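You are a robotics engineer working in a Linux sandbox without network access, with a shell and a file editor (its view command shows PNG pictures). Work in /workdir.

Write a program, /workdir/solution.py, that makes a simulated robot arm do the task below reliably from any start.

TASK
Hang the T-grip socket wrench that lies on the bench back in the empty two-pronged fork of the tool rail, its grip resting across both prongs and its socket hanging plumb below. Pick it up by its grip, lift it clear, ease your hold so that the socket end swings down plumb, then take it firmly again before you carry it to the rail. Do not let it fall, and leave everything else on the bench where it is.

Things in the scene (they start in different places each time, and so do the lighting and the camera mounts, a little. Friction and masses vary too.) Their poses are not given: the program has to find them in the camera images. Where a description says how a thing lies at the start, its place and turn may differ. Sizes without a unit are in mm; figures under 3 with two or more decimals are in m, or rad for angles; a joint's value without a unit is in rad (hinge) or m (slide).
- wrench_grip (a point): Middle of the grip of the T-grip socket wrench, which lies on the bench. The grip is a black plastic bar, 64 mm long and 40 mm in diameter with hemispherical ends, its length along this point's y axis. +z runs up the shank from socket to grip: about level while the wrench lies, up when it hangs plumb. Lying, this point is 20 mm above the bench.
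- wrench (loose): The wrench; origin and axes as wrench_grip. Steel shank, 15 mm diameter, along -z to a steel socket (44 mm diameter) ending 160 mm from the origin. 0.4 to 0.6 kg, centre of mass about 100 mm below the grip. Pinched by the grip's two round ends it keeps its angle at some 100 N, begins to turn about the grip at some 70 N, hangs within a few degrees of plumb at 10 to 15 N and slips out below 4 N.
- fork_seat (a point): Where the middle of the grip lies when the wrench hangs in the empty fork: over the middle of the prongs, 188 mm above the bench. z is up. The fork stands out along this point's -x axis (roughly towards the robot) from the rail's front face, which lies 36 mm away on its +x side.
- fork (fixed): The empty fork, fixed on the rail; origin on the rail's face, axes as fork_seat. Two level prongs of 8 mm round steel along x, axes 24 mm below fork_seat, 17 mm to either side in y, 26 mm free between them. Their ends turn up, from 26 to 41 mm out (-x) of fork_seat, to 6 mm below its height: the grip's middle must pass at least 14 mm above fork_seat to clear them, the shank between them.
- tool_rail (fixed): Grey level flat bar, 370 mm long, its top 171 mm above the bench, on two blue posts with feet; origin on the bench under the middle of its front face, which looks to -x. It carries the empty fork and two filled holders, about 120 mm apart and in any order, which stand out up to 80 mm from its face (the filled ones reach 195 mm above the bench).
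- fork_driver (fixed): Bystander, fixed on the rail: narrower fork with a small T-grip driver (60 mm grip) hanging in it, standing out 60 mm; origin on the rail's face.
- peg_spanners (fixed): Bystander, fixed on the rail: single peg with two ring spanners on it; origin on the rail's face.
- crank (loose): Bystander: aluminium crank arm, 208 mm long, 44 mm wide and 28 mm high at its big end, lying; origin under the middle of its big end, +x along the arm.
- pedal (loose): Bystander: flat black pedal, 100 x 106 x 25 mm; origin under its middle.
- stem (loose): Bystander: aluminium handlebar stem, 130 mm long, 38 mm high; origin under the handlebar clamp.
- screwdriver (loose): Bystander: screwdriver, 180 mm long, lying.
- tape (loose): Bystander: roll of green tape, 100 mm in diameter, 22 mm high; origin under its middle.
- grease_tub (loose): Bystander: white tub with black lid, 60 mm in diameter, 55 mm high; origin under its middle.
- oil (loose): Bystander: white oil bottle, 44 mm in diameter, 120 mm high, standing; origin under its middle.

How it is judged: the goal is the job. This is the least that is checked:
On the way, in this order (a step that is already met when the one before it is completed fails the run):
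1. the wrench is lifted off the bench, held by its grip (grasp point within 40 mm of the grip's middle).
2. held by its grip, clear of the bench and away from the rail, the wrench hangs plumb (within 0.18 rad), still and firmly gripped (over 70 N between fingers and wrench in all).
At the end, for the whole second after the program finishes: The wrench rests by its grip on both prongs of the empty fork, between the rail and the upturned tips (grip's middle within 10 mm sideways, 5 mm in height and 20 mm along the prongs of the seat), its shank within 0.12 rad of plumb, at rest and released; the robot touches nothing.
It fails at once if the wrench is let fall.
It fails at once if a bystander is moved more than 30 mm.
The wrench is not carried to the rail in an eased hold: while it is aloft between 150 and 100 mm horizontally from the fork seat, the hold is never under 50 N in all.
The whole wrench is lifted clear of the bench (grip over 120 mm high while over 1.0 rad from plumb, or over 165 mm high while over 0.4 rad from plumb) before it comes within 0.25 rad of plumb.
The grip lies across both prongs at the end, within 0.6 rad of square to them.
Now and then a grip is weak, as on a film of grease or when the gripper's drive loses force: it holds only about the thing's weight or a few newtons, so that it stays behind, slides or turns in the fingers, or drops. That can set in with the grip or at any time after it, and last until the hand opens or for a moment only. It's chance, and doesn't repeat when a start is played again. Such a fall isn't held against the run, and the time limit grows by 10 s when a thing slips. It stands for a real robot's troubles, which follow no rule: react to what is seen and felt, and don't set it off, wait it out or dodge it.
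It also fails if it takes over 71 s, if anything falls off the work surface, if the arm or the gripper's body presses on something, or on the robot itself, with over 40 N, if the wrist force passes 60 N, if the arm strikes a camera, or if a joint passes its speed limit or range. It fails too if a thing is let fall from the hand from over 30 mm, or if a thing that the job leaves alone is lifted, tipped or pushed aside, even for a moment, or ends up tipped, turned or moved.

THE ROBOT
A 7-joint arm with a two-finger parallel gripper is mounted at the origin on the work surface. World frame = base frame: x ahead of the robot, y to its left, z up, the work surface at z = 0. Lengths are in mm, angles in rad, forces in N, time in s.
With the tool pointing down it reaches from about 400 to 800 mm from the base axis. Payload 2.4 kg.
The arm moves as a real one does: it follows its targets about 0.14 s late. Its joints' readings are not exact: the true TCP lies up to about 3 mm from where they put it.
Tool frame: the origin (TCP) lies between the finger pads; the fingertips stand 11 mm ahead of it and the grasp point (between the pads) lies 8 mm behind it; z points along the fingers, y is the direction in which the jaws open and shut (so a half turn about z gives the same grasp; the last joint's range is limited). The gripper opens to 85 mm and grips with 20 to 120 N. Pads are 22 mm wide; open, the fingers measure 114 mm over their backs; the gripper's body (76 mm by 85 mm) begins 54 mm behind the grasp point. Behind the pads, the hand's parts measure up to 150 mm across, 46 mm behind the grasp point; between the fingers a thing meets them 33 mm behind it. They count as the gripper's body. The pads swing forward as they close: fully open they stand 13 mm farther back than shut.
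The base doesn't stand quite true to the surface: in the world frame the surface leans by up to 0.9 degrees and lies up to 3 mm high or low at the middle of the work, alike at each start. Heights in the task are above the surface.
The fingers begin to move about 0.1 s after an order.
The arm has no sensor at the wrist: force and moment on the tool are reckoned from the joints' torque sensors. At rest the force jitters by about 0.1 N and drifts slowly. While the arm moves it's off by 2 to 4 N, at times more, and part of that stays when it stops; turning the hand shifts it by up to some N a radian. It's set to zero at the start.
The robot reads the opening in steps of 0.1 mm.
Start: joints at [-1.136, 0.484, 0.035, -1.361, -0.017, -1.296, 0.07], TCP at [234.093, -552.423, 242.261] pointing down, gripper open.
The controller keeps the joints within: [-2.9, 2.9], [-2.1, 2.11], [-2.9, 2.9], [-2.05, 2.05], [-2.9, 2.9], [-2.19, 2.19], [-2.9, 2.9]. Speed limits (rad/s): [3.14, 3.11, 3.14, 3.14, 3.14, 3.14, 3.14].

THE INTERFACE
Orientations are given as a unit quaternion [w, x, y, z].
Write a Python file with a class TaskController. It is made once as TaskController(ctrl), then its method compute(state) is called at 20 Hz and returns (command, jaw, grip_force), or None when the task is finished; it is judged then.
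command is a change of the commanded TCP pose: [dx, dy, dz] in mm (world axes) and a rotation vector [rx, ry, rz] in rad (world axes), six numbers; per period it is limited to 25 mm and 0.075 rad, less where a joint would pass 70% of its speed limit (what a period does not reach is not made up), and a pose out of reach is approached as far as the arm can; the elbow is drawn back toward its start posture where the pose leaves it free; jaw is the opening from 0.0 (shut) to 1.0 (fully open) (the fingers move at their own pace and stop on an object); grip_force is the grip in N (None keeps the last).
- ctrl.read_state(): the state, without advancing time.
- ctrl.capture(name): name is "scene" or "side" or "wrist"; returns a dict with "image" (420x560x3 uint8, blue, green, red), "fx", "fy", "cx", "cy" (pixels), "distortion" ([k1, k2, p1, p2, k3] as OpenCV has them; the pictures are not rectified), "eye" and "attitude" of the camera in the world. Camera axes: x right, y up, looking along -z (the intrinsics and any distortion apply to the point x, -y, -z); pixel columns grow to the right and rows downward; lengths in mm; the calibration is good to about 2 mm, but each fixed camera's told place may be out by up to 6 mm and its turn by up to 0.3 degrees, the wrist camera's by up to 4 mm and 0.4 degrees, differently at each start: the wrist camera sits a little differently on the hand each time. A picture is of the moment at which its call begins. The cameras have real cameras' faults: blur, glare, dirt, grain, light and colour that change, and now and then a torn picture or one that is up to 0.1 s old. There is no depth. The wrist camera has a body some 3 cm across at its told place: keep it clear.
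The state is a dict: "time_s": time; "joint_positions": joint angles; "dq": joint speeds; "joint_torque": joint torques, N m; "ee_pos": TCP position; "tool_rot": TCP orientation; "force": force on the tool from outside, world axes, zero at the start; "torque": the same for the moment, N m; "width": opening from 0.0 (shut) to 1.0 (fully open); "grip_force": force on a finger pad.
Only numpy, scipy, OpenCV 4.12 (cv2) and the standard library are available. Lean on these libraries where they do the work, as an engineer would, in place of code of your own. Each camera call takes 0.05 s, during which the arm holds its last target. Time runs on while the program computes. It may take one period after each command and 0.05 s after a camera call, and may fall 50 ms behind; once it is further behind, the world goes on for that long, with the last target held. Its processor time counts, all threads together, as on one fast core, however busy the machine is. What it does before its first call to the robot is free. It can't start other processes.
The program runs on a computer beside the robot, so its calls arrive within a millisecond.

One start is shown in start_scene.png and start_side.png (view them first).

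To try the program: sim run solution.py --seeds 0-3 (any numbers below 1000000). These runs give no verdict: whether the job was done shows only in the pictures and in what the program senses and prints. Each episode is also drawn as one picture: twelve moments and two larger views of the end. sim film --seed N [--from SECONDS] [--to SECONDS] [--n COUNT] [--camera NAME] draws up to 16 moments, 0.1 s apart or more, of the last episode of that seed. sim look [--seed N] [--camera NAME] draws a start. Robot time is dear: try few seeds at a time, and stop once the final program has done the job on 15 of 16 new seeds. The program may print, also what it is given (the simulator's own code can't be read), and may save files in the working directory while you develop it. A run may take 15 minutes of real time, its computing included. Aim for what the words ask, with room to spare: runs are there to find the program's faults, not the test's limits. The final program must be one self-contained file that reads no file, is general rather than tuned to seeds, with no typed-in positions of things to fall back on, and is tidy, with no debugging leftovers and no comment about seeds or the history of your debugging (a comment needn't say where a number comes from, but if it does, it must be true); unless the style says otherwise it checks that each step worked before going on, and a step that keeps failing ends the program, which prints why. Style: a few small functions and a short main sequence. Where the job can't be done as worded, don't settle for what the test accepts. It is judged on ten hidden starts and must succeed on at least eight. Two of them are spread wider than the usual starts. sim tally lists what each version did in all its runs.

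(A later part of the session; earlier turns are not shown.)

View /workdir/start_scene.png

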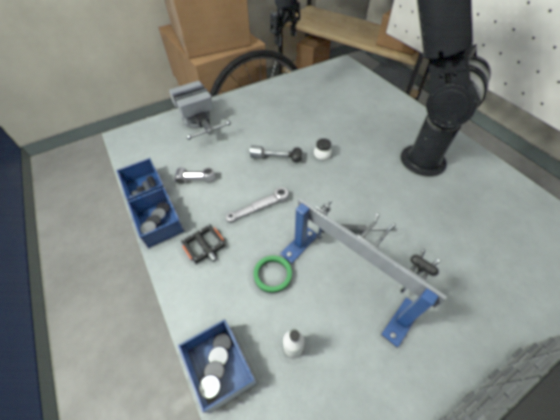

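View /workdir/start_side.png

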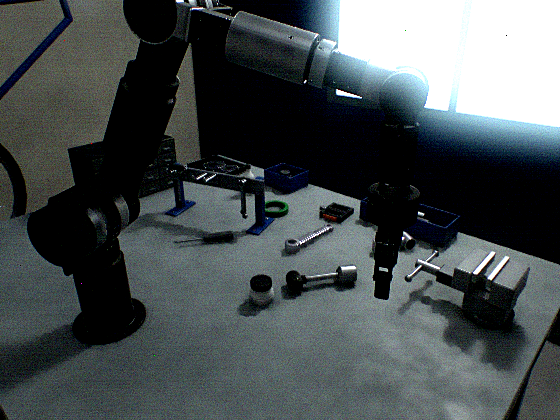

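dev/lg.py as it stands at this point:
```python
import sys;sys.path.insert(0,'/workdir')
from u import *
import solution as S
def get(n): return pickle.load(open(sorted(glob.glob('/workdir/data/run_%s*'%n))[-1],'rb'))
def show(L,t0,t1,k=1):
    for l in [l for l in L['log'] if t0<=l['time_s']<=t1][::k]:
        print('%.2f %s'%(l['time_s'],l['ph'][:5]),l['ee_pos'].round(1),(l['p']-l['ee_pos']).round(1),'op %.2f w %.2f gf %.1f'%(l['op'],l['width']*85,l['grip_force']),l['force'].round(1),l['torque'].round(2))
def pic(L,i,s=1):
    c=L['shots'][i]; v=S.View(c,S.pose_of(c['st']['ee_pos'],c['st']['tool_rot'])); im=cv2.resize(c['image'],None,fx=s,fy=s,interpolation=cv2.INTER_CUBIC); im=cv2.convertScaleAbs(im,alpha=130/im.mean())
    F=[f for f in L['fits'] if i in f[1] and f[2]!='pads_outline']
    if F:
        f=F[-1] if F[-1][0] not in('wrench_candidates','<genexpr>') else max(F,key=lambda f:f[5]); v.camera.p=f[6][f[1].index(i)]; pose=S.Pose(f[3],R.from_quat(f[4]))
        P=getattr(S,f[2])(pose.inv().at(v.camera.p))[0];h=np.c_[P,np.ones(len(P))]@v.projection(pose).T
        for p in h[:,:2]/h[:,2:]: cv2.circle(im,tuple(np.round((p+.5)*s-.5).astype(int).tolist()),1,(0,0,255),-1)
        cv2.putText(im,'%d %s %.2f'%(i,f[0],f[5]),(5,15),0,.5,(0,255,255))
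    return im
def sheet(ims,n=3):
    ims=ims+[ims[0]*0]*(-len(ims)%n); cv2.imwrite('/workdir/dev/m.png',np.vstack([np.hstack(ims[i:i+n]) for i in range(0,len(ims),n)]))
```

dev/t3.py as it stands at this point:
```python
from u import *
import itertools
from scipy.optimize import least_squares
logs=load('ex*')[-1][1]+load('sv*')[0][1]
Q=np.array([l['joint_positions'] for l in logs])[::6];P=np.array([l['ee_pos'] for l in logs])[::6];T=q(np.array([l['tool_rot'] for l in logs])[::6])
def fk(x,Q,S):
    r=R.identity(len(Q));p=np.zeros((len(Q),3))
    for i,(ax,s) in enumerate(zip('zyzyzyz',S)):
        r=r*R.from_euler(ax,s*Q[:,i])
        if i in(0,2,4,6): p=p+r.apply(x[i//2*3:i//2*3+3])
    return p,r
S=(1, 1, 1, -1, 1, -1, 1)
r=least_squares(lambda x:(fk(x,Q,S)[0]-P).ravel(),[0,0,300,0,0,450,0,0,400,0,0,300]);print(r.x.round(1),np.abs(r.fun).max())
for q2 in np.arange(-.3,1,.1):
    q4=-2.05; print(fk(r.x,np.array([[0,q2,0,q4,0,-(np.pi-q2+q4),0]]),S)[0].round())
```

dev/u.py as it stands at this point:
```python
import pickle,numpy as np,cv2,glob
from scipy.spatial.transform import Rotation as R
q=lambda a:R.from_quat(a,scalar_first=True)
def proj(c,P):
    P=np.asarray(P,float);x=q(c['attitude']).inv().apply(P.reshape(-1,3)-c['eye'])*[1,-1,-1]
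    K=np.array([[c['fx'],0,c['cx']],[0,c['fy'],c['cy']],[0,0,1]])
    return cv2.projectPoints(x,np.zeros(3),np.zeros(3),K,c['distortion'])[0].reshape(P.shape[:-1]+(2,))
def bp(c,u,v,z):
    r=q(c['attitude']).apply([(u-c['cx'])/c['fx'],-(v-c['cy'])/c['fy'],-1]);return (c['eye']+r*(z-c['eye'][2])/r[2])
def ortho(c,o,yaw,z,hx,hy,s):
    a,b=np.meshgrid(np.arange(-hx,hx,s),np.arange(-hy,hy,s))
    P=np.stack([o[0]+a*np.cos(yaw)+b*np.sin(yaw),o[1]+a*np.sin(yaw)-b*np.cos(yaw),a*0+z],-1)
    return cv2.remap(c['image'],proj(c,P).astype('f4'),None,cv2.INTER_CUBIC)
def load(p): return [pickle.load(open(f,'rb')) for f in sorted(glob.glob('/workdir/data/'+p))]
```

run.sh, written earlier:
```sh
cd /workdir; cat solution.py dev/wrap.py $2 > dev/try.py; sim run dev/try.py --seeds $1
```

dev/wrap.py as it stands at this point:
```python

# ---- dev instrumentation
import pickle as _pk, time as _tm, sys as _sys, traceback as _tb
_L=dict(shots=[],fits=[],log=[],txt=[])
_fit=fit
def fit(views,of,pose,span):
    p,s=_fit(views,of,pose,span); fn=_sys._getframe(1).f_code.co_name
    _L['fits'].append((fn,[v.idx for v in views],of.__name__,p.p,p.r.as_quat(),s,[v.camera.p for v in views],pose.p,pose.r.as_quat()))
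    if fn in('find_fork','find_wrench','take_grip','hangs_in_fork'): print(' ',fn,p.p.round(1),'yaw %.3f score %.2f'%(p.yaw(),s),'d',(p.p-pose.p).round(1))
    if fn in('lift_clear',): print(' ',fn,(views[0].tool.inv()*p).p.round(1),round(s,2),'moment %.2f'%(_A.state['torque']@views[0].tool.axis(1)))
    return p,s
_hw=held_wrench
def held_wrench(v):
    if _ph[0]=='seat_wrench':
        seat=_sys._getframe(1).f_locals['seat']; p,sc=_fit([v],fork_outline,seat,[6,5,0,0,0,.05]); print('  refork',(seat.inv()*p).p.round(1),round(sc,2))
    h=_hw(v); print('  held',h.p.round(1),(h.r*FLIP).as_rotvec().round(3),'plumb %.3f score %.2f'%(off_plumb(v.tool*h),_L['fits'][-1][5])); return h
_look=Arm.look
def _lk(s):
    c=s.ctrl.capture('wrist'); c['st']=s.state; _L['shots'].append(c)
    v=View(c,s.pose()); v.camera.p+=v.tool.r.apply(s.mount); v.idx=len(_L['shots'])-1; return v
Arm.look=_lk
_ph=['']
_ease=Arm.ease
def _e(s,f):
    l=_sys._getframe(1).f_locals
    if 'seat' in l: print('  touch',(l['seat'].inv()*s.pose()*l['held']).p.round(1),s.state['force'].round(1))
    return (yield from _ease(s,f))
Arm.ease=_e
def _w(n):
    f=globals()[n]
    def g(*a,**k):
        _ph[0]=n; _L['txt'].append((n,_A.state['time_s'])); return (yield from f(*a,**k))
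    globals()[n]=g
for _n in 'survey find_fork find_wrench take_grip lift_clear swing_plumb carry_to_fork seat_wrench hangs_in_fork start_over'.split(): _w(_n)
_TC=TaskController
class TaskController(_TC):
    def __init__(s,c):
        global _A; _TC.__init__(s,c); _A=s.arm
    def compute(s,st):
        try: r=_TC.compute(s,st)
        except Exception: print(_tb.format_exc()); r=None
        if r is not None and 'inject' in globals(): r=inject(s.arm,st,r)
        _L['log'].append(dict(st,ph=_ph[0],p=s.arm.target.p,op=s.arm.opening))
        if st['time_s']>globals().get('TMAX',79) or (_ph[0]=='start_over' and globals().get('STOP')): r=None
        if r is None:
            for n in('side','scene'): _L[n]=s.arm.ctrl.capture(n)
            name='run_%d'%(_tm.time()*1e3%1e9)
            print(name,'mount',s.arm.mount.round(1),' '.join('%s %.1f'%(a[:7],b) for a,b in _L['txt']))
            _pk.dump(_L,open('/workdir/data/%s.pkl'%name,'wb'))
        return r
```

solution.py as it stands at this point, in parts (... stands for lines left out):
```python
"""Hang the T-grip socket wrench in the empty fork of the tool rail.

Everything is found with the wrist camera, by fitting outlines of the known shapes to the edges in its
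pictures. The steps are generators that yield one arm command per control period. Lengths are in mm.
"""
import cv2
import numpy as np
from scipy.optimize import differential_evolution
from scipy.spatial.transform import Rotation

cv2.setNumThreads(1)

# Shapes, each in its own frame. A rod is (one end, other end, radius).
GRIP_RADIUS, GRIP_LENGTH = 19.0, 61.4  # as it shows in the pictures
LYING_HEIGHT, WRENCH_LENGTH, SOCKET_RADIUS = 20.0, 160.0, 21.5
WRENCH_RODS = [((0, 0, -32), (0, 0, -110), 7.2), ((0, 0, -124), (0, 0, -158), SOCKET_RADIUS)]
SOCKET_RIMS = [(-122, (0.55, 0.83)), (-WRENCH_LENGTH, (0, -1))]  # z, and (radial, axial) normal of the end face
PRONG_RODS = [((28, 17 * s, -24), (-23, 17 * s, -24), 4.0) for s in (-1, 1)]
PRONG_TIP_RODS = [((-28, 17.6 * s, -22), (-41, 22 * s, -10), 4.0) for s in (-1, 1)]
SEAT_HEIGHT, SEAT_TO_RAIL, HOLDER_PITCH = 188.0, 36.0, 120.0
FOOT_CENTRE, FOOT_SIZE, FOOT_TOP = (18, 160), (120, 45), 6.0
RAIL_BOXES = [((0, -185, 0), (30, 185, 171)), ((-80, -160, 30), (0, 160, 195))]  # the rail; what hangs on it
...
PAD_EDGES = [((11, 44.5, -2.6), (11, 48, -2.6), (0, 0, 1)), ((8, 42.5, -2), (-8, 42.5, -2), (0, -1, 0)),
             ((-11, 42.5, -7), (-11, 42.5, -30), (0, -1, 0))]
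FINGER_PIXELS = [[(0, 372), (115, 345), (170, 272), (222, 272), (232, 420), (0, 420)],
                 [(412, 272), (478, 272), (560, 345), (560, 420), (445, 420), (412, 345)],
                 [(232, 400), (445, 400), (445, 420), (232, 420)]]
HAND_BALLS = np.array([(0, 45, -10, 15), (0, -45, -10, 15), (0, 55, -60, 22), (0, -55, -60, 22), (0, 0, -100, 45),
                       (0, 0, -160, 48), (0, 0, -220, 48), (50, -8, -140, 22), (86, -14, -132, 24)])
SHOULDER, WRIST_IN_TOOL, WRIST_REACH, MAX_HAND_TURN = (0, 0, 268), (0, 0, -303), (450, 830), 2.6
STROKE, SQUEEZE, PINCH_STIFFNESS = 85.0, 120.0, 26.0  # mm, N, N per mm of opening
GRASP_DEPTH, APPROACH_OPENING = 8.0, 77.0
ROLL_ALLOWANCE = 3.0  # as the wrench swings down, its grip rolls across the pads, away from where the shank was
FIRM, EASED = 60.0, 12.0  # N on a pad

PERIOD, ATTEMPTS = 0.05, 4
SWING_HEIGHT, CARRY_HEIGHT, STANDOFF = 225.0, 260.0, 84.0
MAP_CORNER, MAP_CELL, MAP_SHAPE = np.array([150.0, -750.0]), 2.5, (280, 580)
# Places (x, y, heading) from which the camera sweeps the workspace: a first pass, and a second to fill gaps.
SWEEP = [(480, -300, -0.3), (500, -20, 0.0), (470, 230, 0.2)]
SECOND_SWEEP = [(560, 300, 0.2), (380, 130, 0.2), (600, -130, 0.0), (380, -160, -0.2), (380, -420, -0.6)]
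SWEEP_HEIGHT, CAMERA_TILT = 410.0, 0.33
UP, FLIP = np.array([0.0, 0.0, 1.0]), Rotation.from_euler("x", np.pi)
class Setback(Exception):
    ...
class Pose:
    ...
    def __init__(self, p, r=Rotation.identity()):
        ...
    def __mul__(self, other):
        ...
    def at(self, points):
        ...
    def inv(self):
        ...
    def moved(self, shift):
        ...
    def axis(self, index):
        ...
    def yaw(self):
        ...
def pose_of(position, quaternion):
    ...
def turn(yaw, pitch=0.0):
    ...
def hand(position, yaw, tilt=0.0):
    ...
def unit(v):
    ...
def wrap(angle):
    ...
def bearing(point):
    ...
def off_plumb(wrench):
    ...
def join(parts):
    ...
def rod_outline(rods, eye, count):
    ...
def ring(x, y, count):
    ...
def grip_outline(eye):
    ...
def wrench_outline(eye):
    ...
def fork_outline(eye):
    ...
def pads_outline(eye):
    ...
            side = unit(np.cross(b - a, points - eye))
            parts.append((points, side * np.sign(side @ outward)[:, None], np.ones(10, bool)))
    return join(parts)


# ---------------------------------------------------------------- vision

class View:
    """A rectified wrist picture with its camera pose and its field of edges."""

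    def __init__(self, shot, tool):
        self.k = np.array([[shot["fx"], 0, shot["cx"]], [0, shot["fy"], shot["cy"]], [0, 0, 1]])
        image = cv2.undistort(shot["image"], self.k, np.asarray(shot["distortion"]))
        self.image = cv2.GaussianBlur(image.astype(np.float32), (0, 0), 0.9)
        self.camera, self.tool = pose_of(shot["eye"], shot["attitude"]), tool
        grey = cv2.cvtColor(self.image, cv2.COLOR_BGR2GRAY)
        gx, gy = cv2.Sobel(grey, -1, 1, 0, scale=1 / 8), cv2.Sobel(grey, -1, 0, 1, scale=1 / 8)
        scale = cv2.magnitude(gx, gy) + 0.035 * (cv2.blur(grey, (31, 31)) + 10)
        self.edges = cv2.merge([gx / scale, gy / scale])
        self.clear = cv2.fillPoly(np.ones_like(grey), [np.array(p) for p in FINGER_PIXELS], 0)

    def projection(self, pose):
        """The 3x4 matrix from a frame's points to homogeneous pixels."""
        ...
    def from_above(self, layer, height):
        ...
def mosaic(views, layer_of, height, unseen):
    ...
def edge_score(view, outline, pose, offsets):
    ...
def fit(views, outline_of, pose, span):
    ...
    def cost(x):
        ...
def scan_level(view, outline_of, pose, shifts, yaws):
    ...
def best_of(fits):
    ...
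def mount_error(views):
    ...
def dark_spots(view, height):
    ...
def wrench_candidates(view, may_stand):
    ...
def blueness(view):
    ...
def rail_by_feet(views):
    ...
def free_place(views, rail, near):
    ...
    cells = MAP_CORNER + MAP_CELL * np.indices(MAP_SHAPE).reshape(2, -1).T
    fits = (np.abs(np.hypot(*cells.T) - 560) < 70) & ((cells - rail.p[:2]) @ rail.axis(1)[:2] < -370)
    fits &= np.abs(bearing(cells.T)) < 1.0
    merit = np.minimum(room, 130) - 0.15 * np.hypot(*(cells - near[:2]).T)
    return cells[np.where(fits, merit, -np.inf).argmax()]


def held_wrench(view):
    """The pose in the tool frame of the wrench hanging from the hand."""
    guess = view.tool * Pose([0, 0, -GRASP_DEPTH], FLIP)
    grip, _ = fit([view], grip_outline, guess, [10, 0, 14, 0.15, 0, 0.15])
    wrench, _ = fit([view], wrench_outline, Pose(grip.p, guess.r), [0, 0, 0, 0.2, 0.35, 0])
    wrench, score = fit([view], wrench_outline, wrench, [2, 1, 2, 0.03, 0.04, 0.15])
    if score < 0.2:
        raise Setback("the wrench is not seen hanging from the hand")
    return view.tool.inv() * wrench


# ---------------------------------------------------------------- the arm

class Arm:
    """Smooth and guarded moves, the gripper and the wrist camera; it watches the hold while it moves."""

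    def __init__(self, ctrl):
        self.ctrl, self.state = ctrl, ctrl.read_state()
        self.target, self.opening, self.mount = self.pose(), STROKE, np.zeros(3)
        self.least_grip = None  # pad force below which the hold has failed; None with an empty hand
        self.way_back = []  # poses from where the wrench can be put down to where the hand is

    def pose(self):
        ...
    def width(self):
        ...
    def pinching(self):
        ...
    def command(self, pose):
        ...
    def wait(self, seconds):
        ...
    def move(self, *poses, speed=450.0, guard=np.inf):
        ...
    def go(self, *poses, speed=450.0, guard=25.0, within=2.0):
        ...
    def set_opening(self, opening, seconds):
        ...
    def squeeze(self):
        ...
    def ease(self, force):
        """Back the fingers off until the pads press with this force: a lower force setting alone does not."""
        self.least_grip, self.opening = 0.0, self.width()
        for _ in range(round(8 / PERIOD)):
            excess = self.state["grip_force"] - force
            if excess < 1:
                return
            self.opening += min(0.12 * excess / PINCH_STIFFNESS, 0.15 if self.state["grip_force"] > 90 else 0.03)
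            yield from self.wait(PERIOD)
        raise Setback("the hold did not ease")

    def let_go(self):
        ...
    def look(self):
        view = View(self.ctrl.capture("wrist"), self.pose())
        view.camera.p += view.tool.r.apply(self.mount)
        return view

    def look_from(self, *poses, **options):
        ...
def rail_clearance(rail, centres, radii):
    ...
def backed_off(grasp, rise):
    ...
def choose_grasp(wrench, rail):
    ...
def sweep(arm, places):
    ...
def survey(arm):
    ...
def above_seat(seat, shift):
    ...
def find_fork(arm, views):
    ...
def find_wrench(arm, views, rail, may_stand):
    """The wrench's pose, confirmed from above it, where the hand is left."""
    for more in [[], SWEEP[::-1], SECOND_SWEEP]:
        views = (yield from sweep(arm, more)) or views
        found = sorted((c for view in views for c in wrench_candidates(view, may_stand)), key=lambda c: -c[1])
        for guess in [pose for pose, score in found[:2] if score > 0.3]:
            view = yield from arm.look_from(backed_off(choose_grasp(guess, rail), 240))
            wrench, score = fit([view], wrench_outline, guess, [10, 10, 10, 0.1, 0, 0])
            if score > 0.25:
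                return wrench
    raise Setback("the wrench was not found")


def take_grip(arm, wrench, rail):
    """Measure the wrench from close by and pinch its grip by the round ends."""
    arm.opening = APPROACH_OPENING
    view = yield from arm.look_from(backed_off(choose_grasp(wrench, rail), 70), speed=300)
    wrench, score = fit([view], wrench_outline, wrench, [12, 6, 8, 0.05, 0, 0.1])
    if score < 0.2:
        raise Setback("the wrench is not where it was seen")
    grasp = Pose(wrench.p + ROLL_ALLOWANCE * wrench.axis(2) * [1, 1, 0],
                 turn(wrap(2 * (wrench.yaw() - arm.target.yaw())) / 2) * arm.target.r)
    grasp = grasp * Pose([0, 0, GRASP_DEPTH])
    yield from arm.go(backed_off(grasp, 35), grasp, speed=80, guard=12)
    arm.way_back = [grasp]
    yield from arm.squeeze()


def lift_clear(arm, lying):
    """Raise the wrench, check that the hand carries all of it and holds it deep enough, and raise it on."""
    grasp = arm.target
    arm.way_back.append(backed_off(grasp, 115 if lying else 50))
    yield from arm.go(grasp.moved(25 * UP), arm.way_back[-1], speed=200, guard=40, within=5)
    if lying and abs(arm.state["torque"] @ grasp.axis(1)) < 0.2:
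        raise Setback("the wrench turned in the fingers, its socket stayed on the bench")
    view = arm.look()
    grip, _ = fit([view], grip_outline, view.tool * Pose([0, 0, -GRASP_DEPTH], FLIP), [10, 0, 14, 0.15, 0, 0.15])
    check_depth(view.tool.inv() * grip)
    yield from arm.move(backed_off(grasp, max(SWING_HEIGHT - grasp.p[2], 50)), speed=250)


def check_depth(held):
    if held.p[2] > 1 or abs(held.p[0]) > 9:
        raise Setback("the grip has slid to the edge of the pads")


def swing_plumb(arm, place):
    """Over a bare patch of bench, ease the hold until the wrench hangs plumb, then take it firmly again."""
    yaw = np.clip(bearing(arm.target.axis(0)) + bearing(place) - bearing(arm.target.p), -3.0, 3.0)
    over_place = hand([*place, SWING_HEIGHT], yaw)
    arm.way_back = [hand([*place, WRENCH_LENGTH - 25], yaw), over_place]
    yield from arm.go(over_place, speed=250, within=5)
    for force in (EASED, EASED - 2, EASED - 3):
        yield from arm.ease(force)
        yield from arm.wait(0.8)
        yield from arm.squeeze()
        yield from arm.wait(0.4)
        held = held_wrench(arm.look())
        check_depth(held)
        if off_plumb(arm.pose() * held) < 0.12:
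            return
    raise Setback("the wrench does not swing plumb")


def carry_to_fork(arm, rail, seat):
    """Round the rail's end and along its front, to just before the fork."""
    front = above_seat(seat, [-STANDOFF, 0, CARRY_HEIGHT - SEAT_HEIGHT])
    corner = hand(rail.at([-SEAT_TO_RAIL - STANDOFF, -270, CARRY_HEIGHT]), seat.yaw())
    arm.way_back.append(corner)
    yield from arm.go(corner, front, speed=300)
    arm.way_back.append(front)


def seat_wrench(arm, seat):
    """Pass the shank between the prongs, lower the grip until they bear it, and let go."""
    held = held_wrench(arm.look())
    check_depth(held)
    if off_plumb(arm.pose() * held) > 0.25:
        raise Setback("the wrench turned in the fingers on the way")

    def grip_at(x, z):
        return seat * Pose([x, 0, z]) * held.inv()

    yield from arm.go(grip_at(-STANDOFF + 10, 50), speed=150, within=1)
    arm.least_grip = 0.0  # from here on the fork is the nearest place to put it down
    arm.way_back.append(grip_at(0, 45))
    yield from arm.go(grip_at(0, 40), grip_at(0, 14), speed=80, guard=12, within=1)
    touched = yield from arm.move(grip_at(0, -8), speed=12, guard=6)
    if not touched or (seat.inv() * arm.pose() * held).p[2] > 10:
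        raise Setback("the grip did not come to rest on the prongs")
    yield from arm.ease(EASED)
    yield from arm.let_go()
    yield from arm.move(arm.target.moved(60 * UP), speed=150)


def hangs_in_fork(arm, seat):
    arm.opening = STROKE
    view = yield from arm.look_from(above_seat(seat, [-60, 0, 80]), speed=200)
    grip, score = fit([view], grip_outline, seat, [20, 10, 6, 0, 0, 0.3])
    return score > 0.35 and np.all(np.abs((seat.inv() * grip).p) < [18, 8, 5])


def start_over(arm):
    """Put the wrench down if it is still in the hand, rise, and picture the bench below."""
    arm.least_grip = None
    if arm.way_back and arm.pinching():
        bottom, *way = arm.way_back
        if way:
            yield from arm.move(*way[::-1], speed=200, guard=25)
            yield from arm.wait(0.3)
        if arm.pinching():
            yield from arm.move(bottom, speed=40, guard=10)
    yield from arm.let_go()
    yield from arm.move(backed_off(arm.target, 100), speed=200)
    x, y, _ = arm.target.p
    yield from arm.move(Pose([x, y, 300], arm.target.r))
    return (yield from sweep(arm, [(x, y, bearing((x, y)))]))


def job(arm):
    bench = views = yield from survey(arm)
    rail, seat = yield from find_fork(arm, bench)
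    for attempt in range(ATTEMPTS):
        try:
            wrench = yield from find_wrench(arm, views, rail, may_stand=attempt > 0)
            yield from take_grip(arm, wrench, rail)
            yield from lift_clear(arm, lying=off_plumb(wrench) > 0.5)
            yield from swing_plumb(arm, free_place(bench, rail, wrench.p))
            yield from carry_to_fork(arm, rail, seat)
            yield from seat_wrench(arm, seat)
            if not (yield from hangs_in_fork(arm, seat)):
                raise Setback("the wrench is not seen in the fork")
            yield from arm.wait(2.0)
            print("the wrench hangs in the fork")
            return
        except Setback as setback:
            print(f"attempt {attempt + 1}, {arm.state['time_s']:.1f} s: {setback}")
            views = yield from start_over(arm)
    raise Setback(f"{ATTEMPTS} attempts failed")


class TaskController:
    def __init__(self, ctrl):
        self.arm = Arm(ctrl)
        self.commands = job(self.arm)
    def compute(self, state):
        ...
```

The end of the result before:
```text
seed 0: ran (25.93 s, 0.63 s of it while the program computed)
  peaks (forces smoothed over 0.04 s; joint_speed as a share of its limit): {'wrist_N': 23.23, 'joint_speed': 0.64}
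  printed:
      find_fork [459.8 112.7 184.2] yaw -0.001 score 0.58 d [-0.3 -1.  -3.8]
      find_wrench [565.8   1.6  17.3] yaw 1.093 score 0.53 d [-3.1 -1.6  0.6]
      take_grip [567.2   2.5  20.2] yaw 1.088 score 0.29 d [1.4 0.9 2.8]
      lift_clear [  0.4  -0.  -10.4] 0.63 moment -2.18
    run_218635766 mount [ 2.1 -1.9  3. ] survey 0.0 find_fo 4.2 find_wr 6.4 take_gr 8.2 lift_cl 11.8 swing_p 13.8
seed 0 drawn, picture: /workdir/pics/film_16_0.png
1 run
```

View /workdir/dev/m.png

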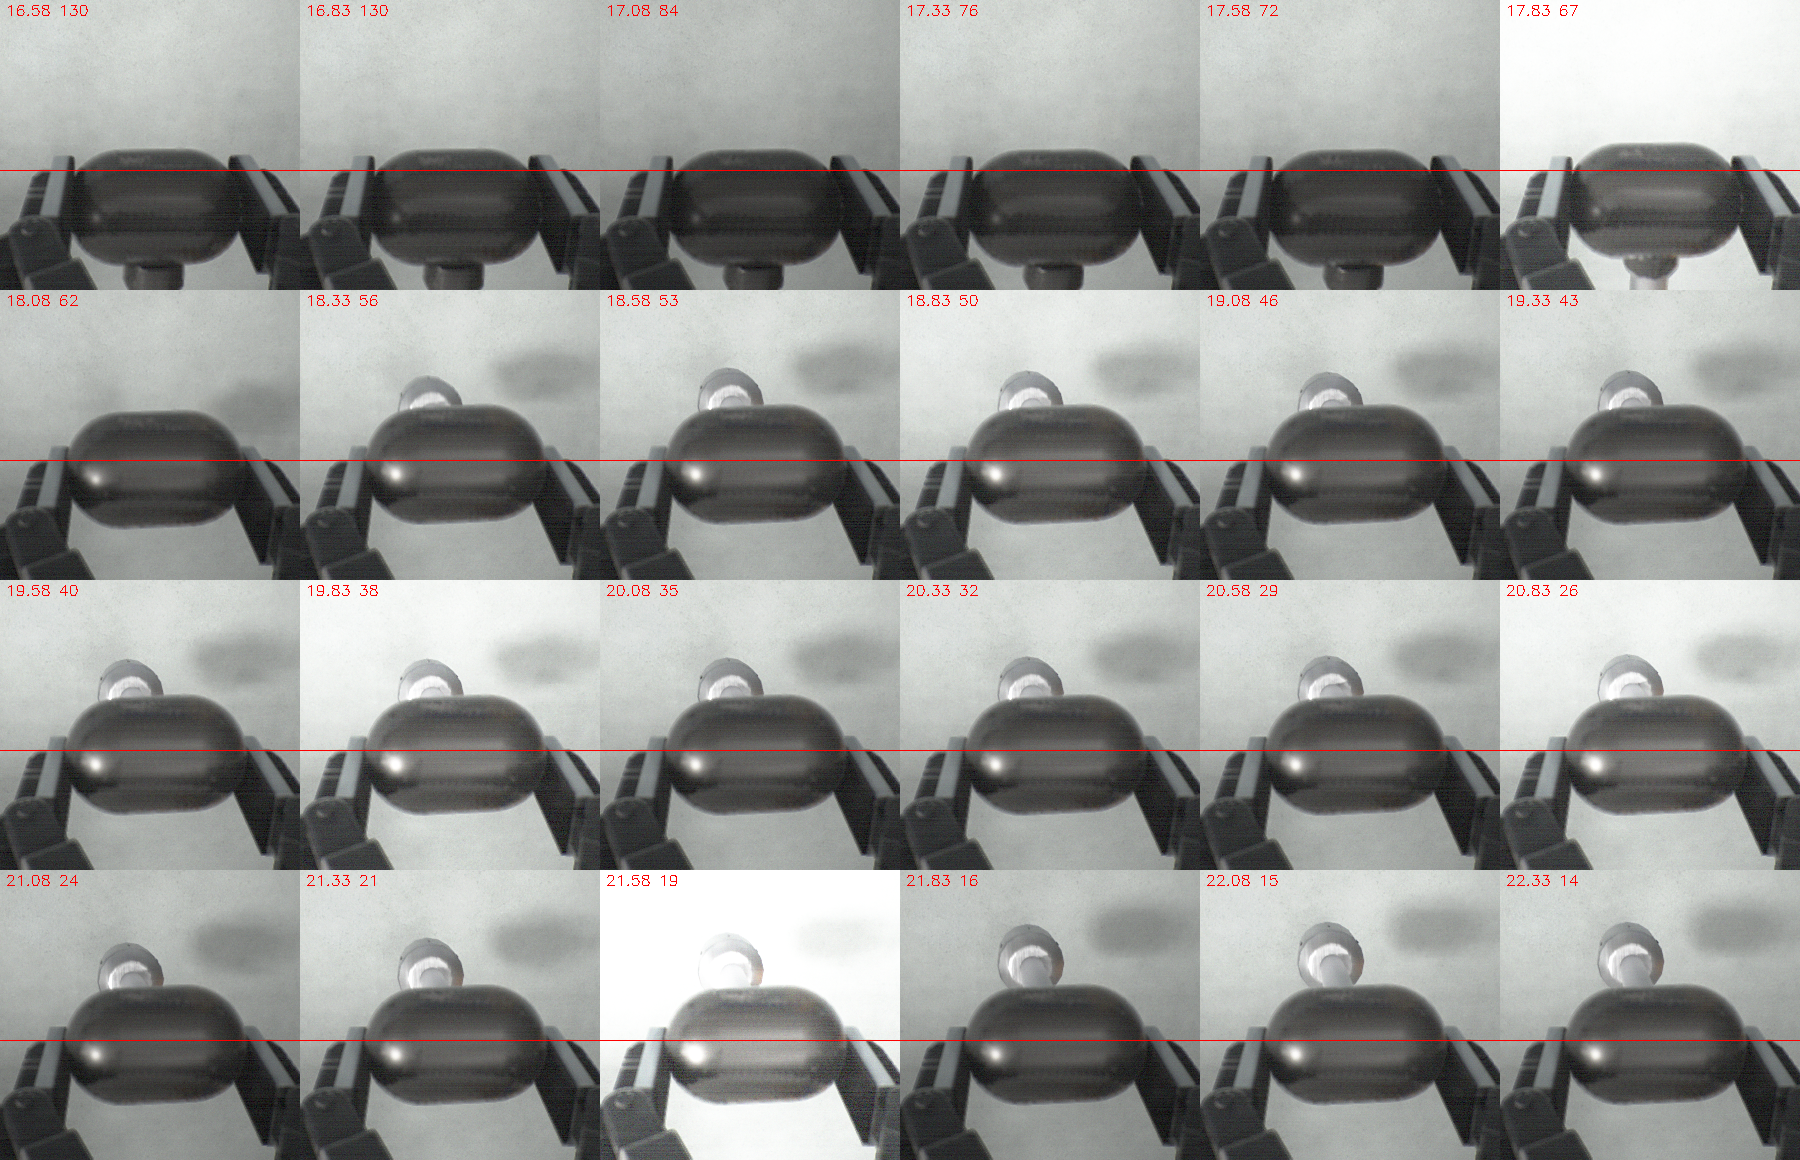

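```bash
cd /workdir/dev; cat > t3.py <<'E'
from lg import *
from solution import *
import solution as S
np.set_printoptions(suppress=True)
def mk(c,off=0):
    v=View(c,pose_of(c['st']['ee_pos'],c['st']['tool_rot'])); v.camera.p+=v.tool.r.apply(off+np.zeros(3)); return v
sh,log=load('ex*')[-1]
off=mount_error([mk(c) for c in sh[:3]]);V=[mk(c,off) for c in sh]
w=Pose([489,-250.5,18],turn(2.586,np.pi/2))
for Rr,Ln in((19,61.4),(19.4,62)):
  S.GRIP_RADIUS,S.GRIP_LENGTH=Rr,Ln
  for v in V[:5]:
    p,s=fit([v],grip_outline,w,[14,5,8,0,0,0]);print(Rr,(V[3].tool.inv()*p).p.round(1),round(s,2))
S.GRIP_RADIUS,S.GRIP_LENGTH=19,61.4
for n in ('218358053','218360568','218363206'):
  L=get(n); off=mount_error([mk(c) for c in L['shots'][:3]])
  f=[f for f in L['fits'] if f[0]=='find_fork'][-1];seat=Pose(f[3],R.from_quat(f[4]));V=[mk(L['shots'][i],off) for i in f[1]]
  for VV in(V[:1],V[1:],V): p,s=fit(VV,fork_outline,seat,[8,8,10,0,0,.06]);print('fork',(seat.inv()*p).p.round(1),round(s,2))
  v=mk(L['shots'][-1],off);p,s=fit([v],grip_outline,seat,[10,5,12,0,0,.2]);print('  hung',(seat.inv()*p).p.round(1),round(s,2))
  for i in(-3,-2):
    v=mk(L['shots'][i],off);g,s=fit([v],grip_outline,v.tool*Pose([0,0,-8],FLIP),[14,0,14,.15,0,.15]);print('  grip only',(v.tool.inv()*g).p.round(1),round(s,2),'full',held_wrench(v).p.round(1))
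E
python3 t3.py
```

```text
19 [ 1.  -0.4 -3.4] 0.75
19 [ 2.4 -0.4 -5.3] 0.74
19 [ 3.4 -0.9 -5.9] 0.76
19 [ 4.3 -1.1 -5.4] 0.74
19 [ 5.5 -0.7 -5.2] 0.52
19.4 [ 0.2 -0.9  4.2] 0.74
19.4 [ 1.4 -0.3 -1.1] 0.75
19.4 [ 2.4 -0.8 -3.6] 0.75
19.4 [ 3.3 -0.9 -3.9] 0.73
19.4 [ 4.5 -0.4 -3.6] 0.51
fork [0.  0.2 0.6] 0.59
fork [-0.3 -0.1 -0.7] 0.56
fork [ 0. -0.  0.] 0.54
  hung [-2.6 -0.8  5.6] 0.66
  grip only [ 8.1  0.  -0.5] 0.57 full [ 8.1 -0.9  0.4]
  grip only [ 9.3  0.  -1.3] 0.65 full [ 8.8 -0.6 -0.7]
fork [-0.9 -1.3 -4. ] 0.55
fork [ 0.1  0.3 -2.6] 0.59
fork [-0.  -0.   0.1] 0.54
  hung [-3.3 -1.2  4.4] 0.59
  grip only [-4.4 -0.  -3.4] 0.49 full [-4.2 -0.6 -3.9]
  grip only [-3.5  0.  -5.2] 0.54 full [-4.   0.1 -4.4]
fork [-0.2 -0.1 -0.4] 0.61
fork [ 0.1 -0.1  0.4] 0.62
fork [ 0.1 -0.  -0.2] 0.61
  hung [-3.3 -1.2  2.6] 0.71
  grip only [-4.1 -0.  -3. ] 0.51 full [-5.7  0.3 -1.1]
  grip only [-2.6 -0.  -5.3] 0.65 full [-2.6 -1.  -5. ]
```

```bash
cd /workdir; cat > dev/touch.py <<'E'
_sq=Arm.squeeze
def _t(s):
    yield from s.set_opening(85,.4); s.look(); z0=s.pose().p[2]
    yield from s.move(s.target.moved(-20*UP),speed=10,guard=5)
    yield from s.wait(.3); print('bench touch from',z0,s.pose().p,s.state['force']); s.look()
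    yield from s.move(s.target.moved(11*UP),speed=50)
    yield from s.wait(.3)
    yield from _sq(s); print(s.pose().p,s.state['force']); Arm.squeeze=_sq
Arm.squeeze=_t
E
python3 - <<'E'
s=open('/workdir/solution.py').read()
s=s.replace("min(0.12 * excess / PINCH_STIFFNESS, 0.15 if self.state[\"grip_force\"] > 90 else 0.03)","min(0.1 * excess / PINCH_STIFFNESS, 0.15)").replace("round(8 / PERIOD)","round(5 / PERIOD)")
open('/workdir/solution.py','w').write(s)
E
echo "STOP=1;TMAX=27" >> dev/touch.py; bash dev/run.sh 1-3 dev/touch.py
```

```text
seed 1: ran (28.44 s, 0.59 s of it while the program computed)
  peaks (forces smoothed over 0.04 s; joint_speed as a share of its limit): {'wrist_N': 13.58, 'joint_speed': 0.23}
  printed:
      find_fork [495.5 272.6 188.7] yaw 0.398 score 0.65 d [-1.7  0.6  0.7]
      find_wrench [ 477.8 -422.9   18.6] yaw -0.544 score 0.56 d [ 0.5 -2.   0.9]
      take_grip [ 479.3 -423.1   18.1] yaw -0.545 score 0.32 d [ 1.5 -0.2 -0.5]
    bench touch from 10.097869259144073 [ 481.85424353 -424.75054327   -8.39678721] [1.35581126 3.72867218 7.54201805]
    [ 482.24459738 -425.32058678    4.3353313 ] [0.21398537 2.81208762 0.40240254]
      lift_clear [ -0.9   0.  -13.3] 0.47 moment 0.54
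      held [ 4.2 -1.  -4.6] [ 0.001 -0.036  0.041] plumb 0.035 score 0.52
    run_218826916 mount [1.2 2.  2.5] survey 0.0 find_fo 4.2 find_wr 6.3 take_gr 9.0 lift_cl 17.0 swing_p 18.9 carry_t 24.6
seed 2: ran (28.42 s, 0.68 s of it while the program computed)
  peaks (forces smoothed over 0.04 s; joint_speed as a share of its limit): {'wrist_N': 14.8, 'joint_speed': 0.37}
  printed:
      find_fork [450.3 -23.3 184.9] yaw 0.020 score 0.54 d [-0.7 -0.3 -3.1]
      find_wrench [ 414.7 -445.8   20.4] yaw -2.957 score 0.33 d [ 2.7 -1.4  3. ]
      take_grip [ 415.8 -444.6   18. ] yaw -2.956 score 0.35 d [ 1.2  1.3 -2.5]
    bench touch from 9.845678740330307 [ 412.84152462 -445.1960292    -8.1383867 ] [-0.62670486  4.15939062  7.40725537]
    [ 413.20542023 -445.80386989    4.60288442] [-1.78221431  3.08711     0.57892987]
      lift_clear [  6.1   0.  -14.4] 0.46 moment -0.53
      held [ 1.  -1.  -8.6] [ 0.063 -0.01  -0.098] plumb 0.064 score 0.37
      refork [ 0.1 -0.8  0. ] 0.5
      held [ 0.2 -0.5 -7.7] [ 0.066 -0.005 -0.102] plumb 0.067 score 0.47
    run_218813173 mount [ 2.9 -1.1  1.6] survey 0.0 find_fo 4.2 find_wr 6.7 take_gr 8.6 lift_cl 16.6 swing_p 18.5 carry_t 23.7 seat_wr 26.2
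seed 3: ran (28.45 s, 0.7 s of it while the program computed)
  peaks (forces smoothed over 0.04 s; joint_speed as a share of its limit): {'wrist_N': 17.93, 'joint_speed': 0.28}
  printed:
      find_fork [511.1 295.9 188.1] yaw 0.108 score 0.61 d [-1.7  0.2  0.1]
      find_wrench [ 488.9 -251.8   15.6] yaw 2.590 score 0.48 d [-0.6 -2.  -0.5]
      take_grip [ 490.5 -251.5   18.1] yaw 2.593 score 0.44 d [1.6 0.3 2.5]
    bench touch from 10.275831906198963 [ 487.91937761 -250.02393648   -6.56484198] [-2.89278806  0.67651909  4.02269167]
    [ 488.41894861 -250.47169681    6.14005399] [-2.50247911 -0.60472525  0.7335609 ]
      lift_clear [  4.7  -0.  -12.6] 0.51 moment -0.69
      held [-0.1 -1.  -4.8] [ 0.086 -0.052 -0.045] plumb 0.099 score 0.44
    run_218820667 mount [-0.4 -0.7  3.5] survey 0.0 find_fo 4.2 find_wr 6.3 take_gr 8.7 lift_cl 16.3 swing_p 18.2 carry_t 23.7
seed 1 drawn, picture: /workdir/pics/film_19_1.png
seed 2 drawn, picture: /workdir/pics/film_19_2.png
seed 3 drawn, picture: /workdir/pics/film_19_3.png
3 run
```

```bash
cd /workdir/dev; cat > t4.py <<'E'
from u import *
sh=load('sv*')[4][0]
w=sh[3];s=sh[7]
A=cv2.resize(cv2.convertScaleAbs(w['image'][0:200,340:560],alpha=1.6),None,fx=4,fy=4,interpolation=cv2.INTER_CUBIC)
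B=cv2.resize(cv2.convertScaleAbs(s['image'][200:400,360:560],alpha=130/s['image'].mean()),None,fx=4,fy=4,interpolation=cv2.INTER_CUBIC)
for (u,v) in [(511,88),(545,95),(410,164)]:
  cv2.circle(A,((u-340)*4,v*4),5,(0,0,255),-1)
  for z in range(40,161,20):
    P=bp(w,u,v,z);p=(proj(s,P[None])[0]-[360,200])*4;cv2.circle(B,(int(p[0]),int(p[1])),3,(0,0,255) if z!=120 else (0,255,0),-1)
  print(bp(w,u,v,100))
cv2.imwrite('m.png',np.hstack([A,B]))
E
python3 t4.py
```

View /workdir/dev/m.png

```text
[ 572.02368102 -585.37475508  100.        ]
[ 553.27423307 -619.42791437  100.        ]
[ 524.37775656 -452.32241738  100.        ]
```

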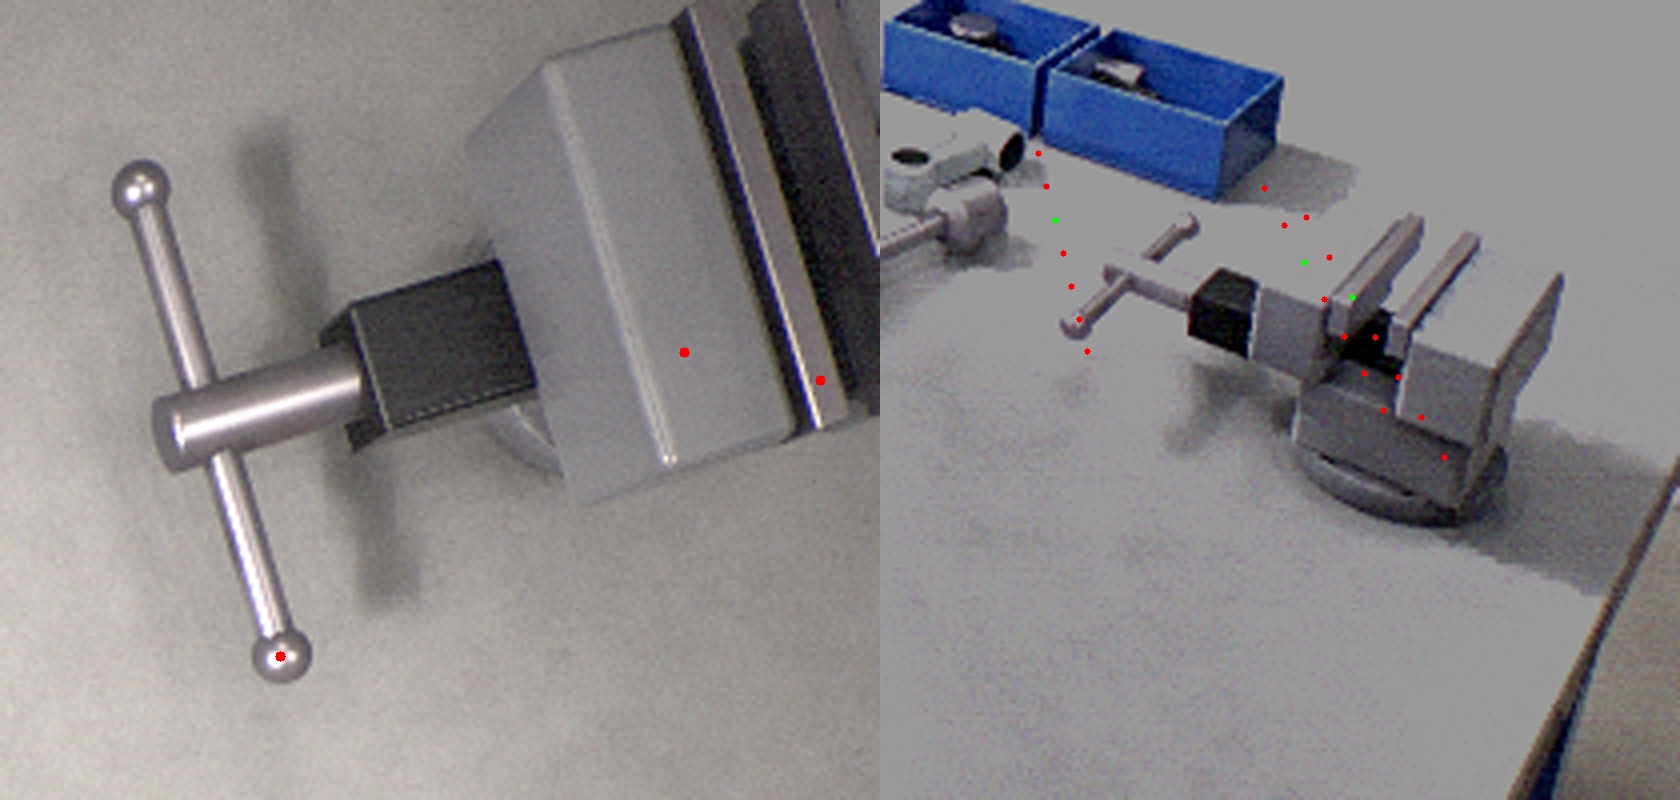

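```bash
cd /workdir; python3 - <<'E'
s=open('solution.py').read()
def rep(a,b):
    global s
    assert s.count(a)==1,a
    s=s.replace(a,b)
def span(a,b,new):
    global s
    i=s.index(a); j=s.index(b,i); s=s[:i]+new+s[j:]
rep("19.0, 61.4","19.4, 62.4")
rep("GRASP_DEPTH, APPROACH_OPENING = 8.0","GRASP_DEPTH, APPROACH_OPENING = 11.0")
rep("225.0, 260.0, 84.0","225.0, 280.0, 84.0")
span('class View','        self.camera, self.tool','''class View:
    """The rectified median of three wrist pictures (one may be faulty), its camera pose and its field of edges."""

    def __init__(self, shots, tool):
        shot = shots[-1]
        a, b, c = (s["image"] * np.float32(120 / max(s["image"].mean(), 1)) for s in shots)
        median = np.clip(c, np.minimum(a, b), np.maximum(a, b))
        self.k = np.array([[shot["fx"], 0, shot["cx"]], [0, shot["fy"], shot["cy"]], [0, 0, 1]])
        self.image = cv2.GaussianBlur(cv2.undistort(median, self.k, np.asarray(shot["distortion"])), (0, 0), 0.9)
''')
span('def held_wrench','# ---------------------------------------------------------------- the arm','''def held_grip(view):
    """Where the grip is between the pads; it must be clear of their edges."""
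    guess = view.tool * Pose([0, 0, -GRASP_DEPTH], FLIP)
    grip, _ = fit([view], grip_outline, guess, [13, 0, 18, 0.15, 0, 0.15])
    x, _, z = view.tool.inv().at(grip.p)
    if abs(x) > 10 or z > 4:
        raise Setback("the grip has slid to the edge of the pads")
    return Pose(grip.p, guess.r)


def held_wrench(view):
    """The pose in the tool frame of the wrench hanging from the hand."""
    wrench, _ = fit([view], wrench_outline, held_grip(view), [0, 0, 0, 0.2, 0.35, 0])
    wrench, score = fit([view], wrench_outline, wrench, [2, 1, 2, 0.03, 0.04, 0.15])
    if score < 0.2:
        raise Setback("the wrench is not seen hanging from the hand")
    return view.tool.inv() * wrench


''')
rep('''        view = View(self.ctrl.capture("wrist"), self.pose())
''','''        shots = [self.ctrl.capture("wrist") for _ in range(3)]
        self.state = self.ctrl.read_state()
        view = View(shots, self.pose())
''')
rep("self.way_back = []  # poses from where the wrench can be put down to where the hand is","self.way_back = []  # free poses that lead to the hand from where the wrench can be put down")
rep("[10, 10, 10, 0.1, 0, 0])","[10, 10, 10, 0.1, 0.15, 0.1])")
span('def take_grip','class TaskController','''def take_grip(arm, wrench, rail):
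    """Measure the wrench from close by and pinch its grip by the round ends. Returns the moment read before that."""
    arm.opening = APPROACH_OPENING
    view = yield from arm.look_from(backed_off(choose_grasp(wrench, rail), 70), speed=300)
    wrench, score = fit([view], wrench_outline, wrench, [12, 6, 8, 0.05, 0, 0.1])
    if score < 0.15:
        raise Setback("the wrench is not where it was seen")
    aligned = turn(wrap(2 * (wrench.yaw() - arm.target.yaw())) / 2) * arm.target.r
    grasp = Pose(wrench.p - ROLL_ALLOWANCE * -wrench.axis(2) * [1, 1, 0], aligned) * Pose([0, 0, GRASP_DEPTH])
    yield from arm.go(backed_off(grasp, 35), grasp, speed=80, guard=12)
    unloaded, arm.way_back = arm.state["torque"], [grasp]
    yield from arm.squeeze()
    return unloaded


def lift_clear(arm, wrench, unloaded):
    """Raise the wrench and check, by its moment on the hand, that the socket end came along."""
    lying, grasp = off_plumb(wrench) > 0.5, arm.target
    yield from arm.go(grasp.moved(25 * UP), backed_off(grasp, 120 if lying else 50), speed=200, guard=40, within=5)
    moment = (arm.state["torque"] - unloaded) @ np.cross(wrench.axis(2), UP)
    if lying and moment < 0.2:
        yield from arm.ease(2 * EASED)
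        raise Setback("the wrench turned in the fingers and its socket stayed on the bench")
    held_grip(arm.look())


def swing_plumb(arm, place):
    """Over a bare patch of bench, ease the hold until the wrench hangs plumb, then take it firmly again."""
    yaw = np.clip(bearing(arm.target.axis(0)) + bearing(place) - bearing(arm.target.p), -3.0, 3.0)
    raised, over_place = backed_off(arm.target, SWING_HEIGHT - arm.target.p[2]), hand([*place, SWING_HEIGHT], yaw)
    arm.way_back = [hand([*place, WRENCH_LENGTH - 35], yaw), over_place]
    yield from arm.go(raised, over_place, speed=300, within=5)
    for force in (EASED, EASED - 2, EASED - 3):
        yield from arm.ease(force)
        yield from arm.wait(0.8)
        yield from arm.squeeze()
        held = held_wrench(arm.look())
        if abs(held.axis(2)[0]) < 0.1:
            lean = Rotation.align_vectors(UP, (over_place * held).axis(2))[0]
            yield from arm.go(Pose(over_place.p, lean * over_place.r))  # the swing cannot take out a sideways lean
            yield from arm.wait(0.7)
            return
    raise Setback("the wrench does not swing plumb")


def carry_to_fork(arm, rail, seat):
    """Round the rail's end and along its front, to just before the fork."""
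    corner = hand(rail.at([-SEAT_TO_RAIL - STANDOFF, -270, CARRY_HEIGHT]), seat.yaw())
    for stop in (corner, above_seat(seat, [-STANDOFF, 0, CARRY_HEIGHT - SEAT_HEIGHT])):
        yield from arm.go(stop, speed=350, within=5)
        arm.way_back.append(stop)


def seat_wrench(arm, seat):
    """Pass the shank between the prongs, lower the grip until they bear it, and let go."""
    arm.least_grip = 0.0  # should the hold weaken now, the fork is the nearest place to put the wrench down
    held = held_wrench(arm.look())
    if off_plumb(arm.pose() * held) > 0.25:
        raise Setback("the wrench turned in the fingers on the way")

    def grip_at(x, z):
        return seat * Pose([x, 0, z]) * held.inv()

    yield from arm.go(grip_at(-STANDOFF, 45), speed=150, within=1)
    arm.way_back.append(arm.target)
    yield from arm.go(grip_at(0, 40), grip_at(0, 14), speed=80, guard=12, within=1)
    yield from arm.move(grip_at(0, -7), speed=12, guard=6)
    if (seat.inv() * arm.pose() * held).p[2] > 10:
        raise Setback("the wrench was stopped above its seat")
    yield from arm.let_go()


def put_down(arm):
    """Take the wrench, if it is still in the hand, back to bare bench and let go of it there."""
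    arm.least_grip = None
    bottom, *way = arm.way_back or [arm.target]
    if way and arm.pinching():
        risen = arm.target.moved(max(way[-1].p[2] - arm.target.p[2], 0) * UP)
        yield from arm.move(risen, *way[::-1], speed=250, guard=25)
        if arm.pinching() and arm.state["grip_force"] > 2 * EASED:
            with suppress(Setback):
                yield from arm.ease(EASED)
            arm.least_grip = None
        yield from arm.wait(0.4)
    if arm.pinching():
        yield from arm.move(bottom, speed=35, guard=8)
    yield from arm.let_go()


def withdraw(arm):
    """Back the open hand off along its fingers, to above everything on the bench."""
    yield from arm.move(backed_off(arm.target, max(270 - arm.target.p[2], 20)), speed=250)


def hangs_in_fork(arm, seat):
    if np.linalg.norm((arm.target.p - seat.p)[:2]) > STANDOFF + 20:
        return False
    view = yield from arm.look_from(above_seat(seat, [-60, 0, 80]), speed=200)
    grip, score = fit([view], grip_outline, seat, [22, 12, 12, 0, 0, 0.4])
    return score > 0.35 and np.all(np.abs(seat.inv().at(grip.p)) < [18, 8, 9])


def job(arm):
    bench = views = yield from survey(arm)
    rail, seat = yield from find_fork(arm, bench)
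    for attempt in range(ATTEMPTS):
        try:
            wrench = yield from find_wrench(arm, views, rail, may_stand=attempt > 0)
            unloaded = yield from take_grip(arm, wrench, rail)
            yield from lift_clear(arm, wrench, unloaded)
            yield from swing_plumb(arm, free_place(bench, rail, wrench.p))
            yield from carry_to_fork(arm, rail, seat)
            yield from seat_wrench(arm, seat)
        except Setback as setback:
            print(f"{arm.state['time_s']:.1f} s: {setback}")
            yield from put_down(arm)
        yield from withdraw(arm)
        if (yield from hangs_in_fork(arm, seat)):
            yield from arm.wait(SETTLING_TIME)
            print("the wrench hangs in the fork")
            return
        x, y, _ = arm.target.p
        views = yield from sweep(arm, [(x, y, bearing((x, y)))])
    raise Setback(f"the wrench is not in the fork after {ATTEMPTS} attempts")


''')
rep("wrench.p - ROLL_ALLOWANCE * -wrench.axis(2)","wrench.p + ROLL_ALLOWANCE * wrench.axis(2)")
rep("PERIOD, ATTEMPTS = 0.05, 4","PERIOD, SETTLING_TIME, ATTEMPTS = 0.05, 3.0, 4")
rep("import cv2\n","from contextlib import suppress\n\nimport cv2\n")
open('solution.py','w').write(s)

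s=open('dev/wrap.py').read()
span("_ease=Arm.ease","def _w(n)","""_lg=Arm.let_go
def _e(s):
    l=_sys._getframe(1).f_locals
    if 'seat' in l: print('  touch',(l['seat'].inv()*s.pose()*l['held']).p.round(1),s.state['force'].round(1))
    else: print('  let go at',s.pose().p.round(1),'w %.1f gf %.0f'%(s.width(),s.state['grip_force']),s.state['force'].round(1))
    return (yield from _lg(s))
Arm.let_go=_e
""")
span("def _lk(s)","Arm.look=_lk","""def _lk(s):
    cs=[s.ctrl.capture('wrist') for _ in range(3)]; s.state=s.ctrl.read_state(); c=dict(cs[-1],st=s.state,all=cs); _L['shots'].append(c)
    v=View(cs,s.pose()); v.camera.p+=v.tool.r.apply(s.mount); v.idx=len(_L['shots'])-1; return v
""")
span("    if fn in('lift_clear',)","    return p,s","""    l=_sys._getframe(2).f_locals
    if fn=='held_grip' and 'moment' in l: print('  lifted',(views[0].tool.inv()*p).p.round(1),round(s,2),'moment %.2f'%l['moment'])
""")
s=s.replace("start_over","put_down")
open('dev/wrap.py','w').write(s)
E
sed -i "s/S.View(c,/S.View(c.get('all',[c]*3),/" dev/lg.py
cat > dev/pend.py <<'E'
def hangs_in_fork(arm,seat,_h=hangs_in_fork):
    r=yield from _h(arm,seat)
    if r:
        yield from arm.go(above_seat(seat,[-66,100,130]))
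        out=[]
        for i in range(40):
            c=arm.ctrl.capture('wrist'); t=arm.ctrl.read_state()['time_s']; out.append((t,c['image'])); yield from arm.wait(.05)
        _L['pend']=out
    return r
E
bash dev/run.sh 2-3 dev/pend.py
```

```text
seed 2: ran (39.98 s, 1.23 s of it while the program computed)
  peaks (forces smoothed over 0.04 s; joint_speed as a share of its limit): {'wrist_N': 18.14, 'joint_speed': 0.36}
  printed:
      find_fork [450.1 -23.5 184.3] yaw 0.021 score 0.54 d [-1.1 -0.3 -3.7]
      find_wrench [ 414.4 -446.    17.3] yaw -2.975 score 0.38 d [2.6 0.2 1.3]
      take_grip [ 414.3 -444.8   14.3] yaw -2.953 score 0.36 d [-0.2  1.2 -3.1]
      lifted [  7.1   0.  -13.3] 0.5 moment 0.51
      held [ 0.6 -0.5 -5.9] [ 0.061  0.006 -0.086] plumb 0.061 score 0.38
      refork [ 0.4 -0.8  0. ] 0.5
      held [ 0.3 -0.3 -5.3] [ 0.062  0.007 -0.083] plumb 0.063 score 0.46
      touch [ 0.1 -0.1  4.3] [-0.3  1.7  6.3]
      hangs_in_fork [448.  -24.6 185.8] yaw -0.003 score 0.60 d [-2.1 -1.1  1.5]
    the wrench hangs in the fork
    run_219138007 mount [ 3.1 -1.1  1.3] survey 0.0 find_fo 4.5 find_wr 7.3 take_gr 9.2 lift_cl 12.9 swing_p 14.3 carry_t 21.2 seat_wr 23.6 hangs_i 29.6
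seed 3: ran (41.78 s, 0.98 s of it while the program computed)
  peaks (forces smoothed over 0.04 s; joint_speed as a share of its limit): {'wrist_N': 21.97, 'joint_speed': 0.28}
  printed:
      find_fork [511.1 295.8 188.3] yaw 0.109 score 0.62 d [-1.8  0.4  0.3]
      find_wrench [ 488.2 -250.9   10.6] yaw 2.598 score 0.49 d [-0.9 -1.  -5.6]
      take_grip [ 489.9 -251.5   17. ] yaw 2.575 score 0.43 d [ 1.7 -0.6  6.4]
      lifted [ 3.7 -0.  -9.1] 0.48 moment 0.55
      held [-1.5 -0.6 -3.6] [ 0.083 -0.002 -0.085] plumb 0.082 score 0.47
      refork [ 0.4 -0.2  0. ] 0.6
      held [-0.  -0.5 -5.8] [ 0.084 -0.005 -0.04 ] plumb 0.083 score 0.52
      touch [0.6 0.7 3.4] [-3.4 -0.6  1.2]
      hangs_in_fork [509.2 294.6 187. ] yaw 0.164 score 0.71 d [-1.9 -1.2 -1.3]
    the wrench hangs in the fork
    run_219145347 mount [-0.5 -0.7  3.2] survey 0.0 find_fo 4.5 find_wr 6.9 take_gr 9.2 lift_cl 12.8 swing_p 14.2 carry_t 21.2 seat_wr 24.9 hangs_i 31.7
seed 2 drawn, picture: /workdir/pics/film_21_2.png
seed 3 drawn, picture: /workdir/pics/film_21_3.png
2 run
```

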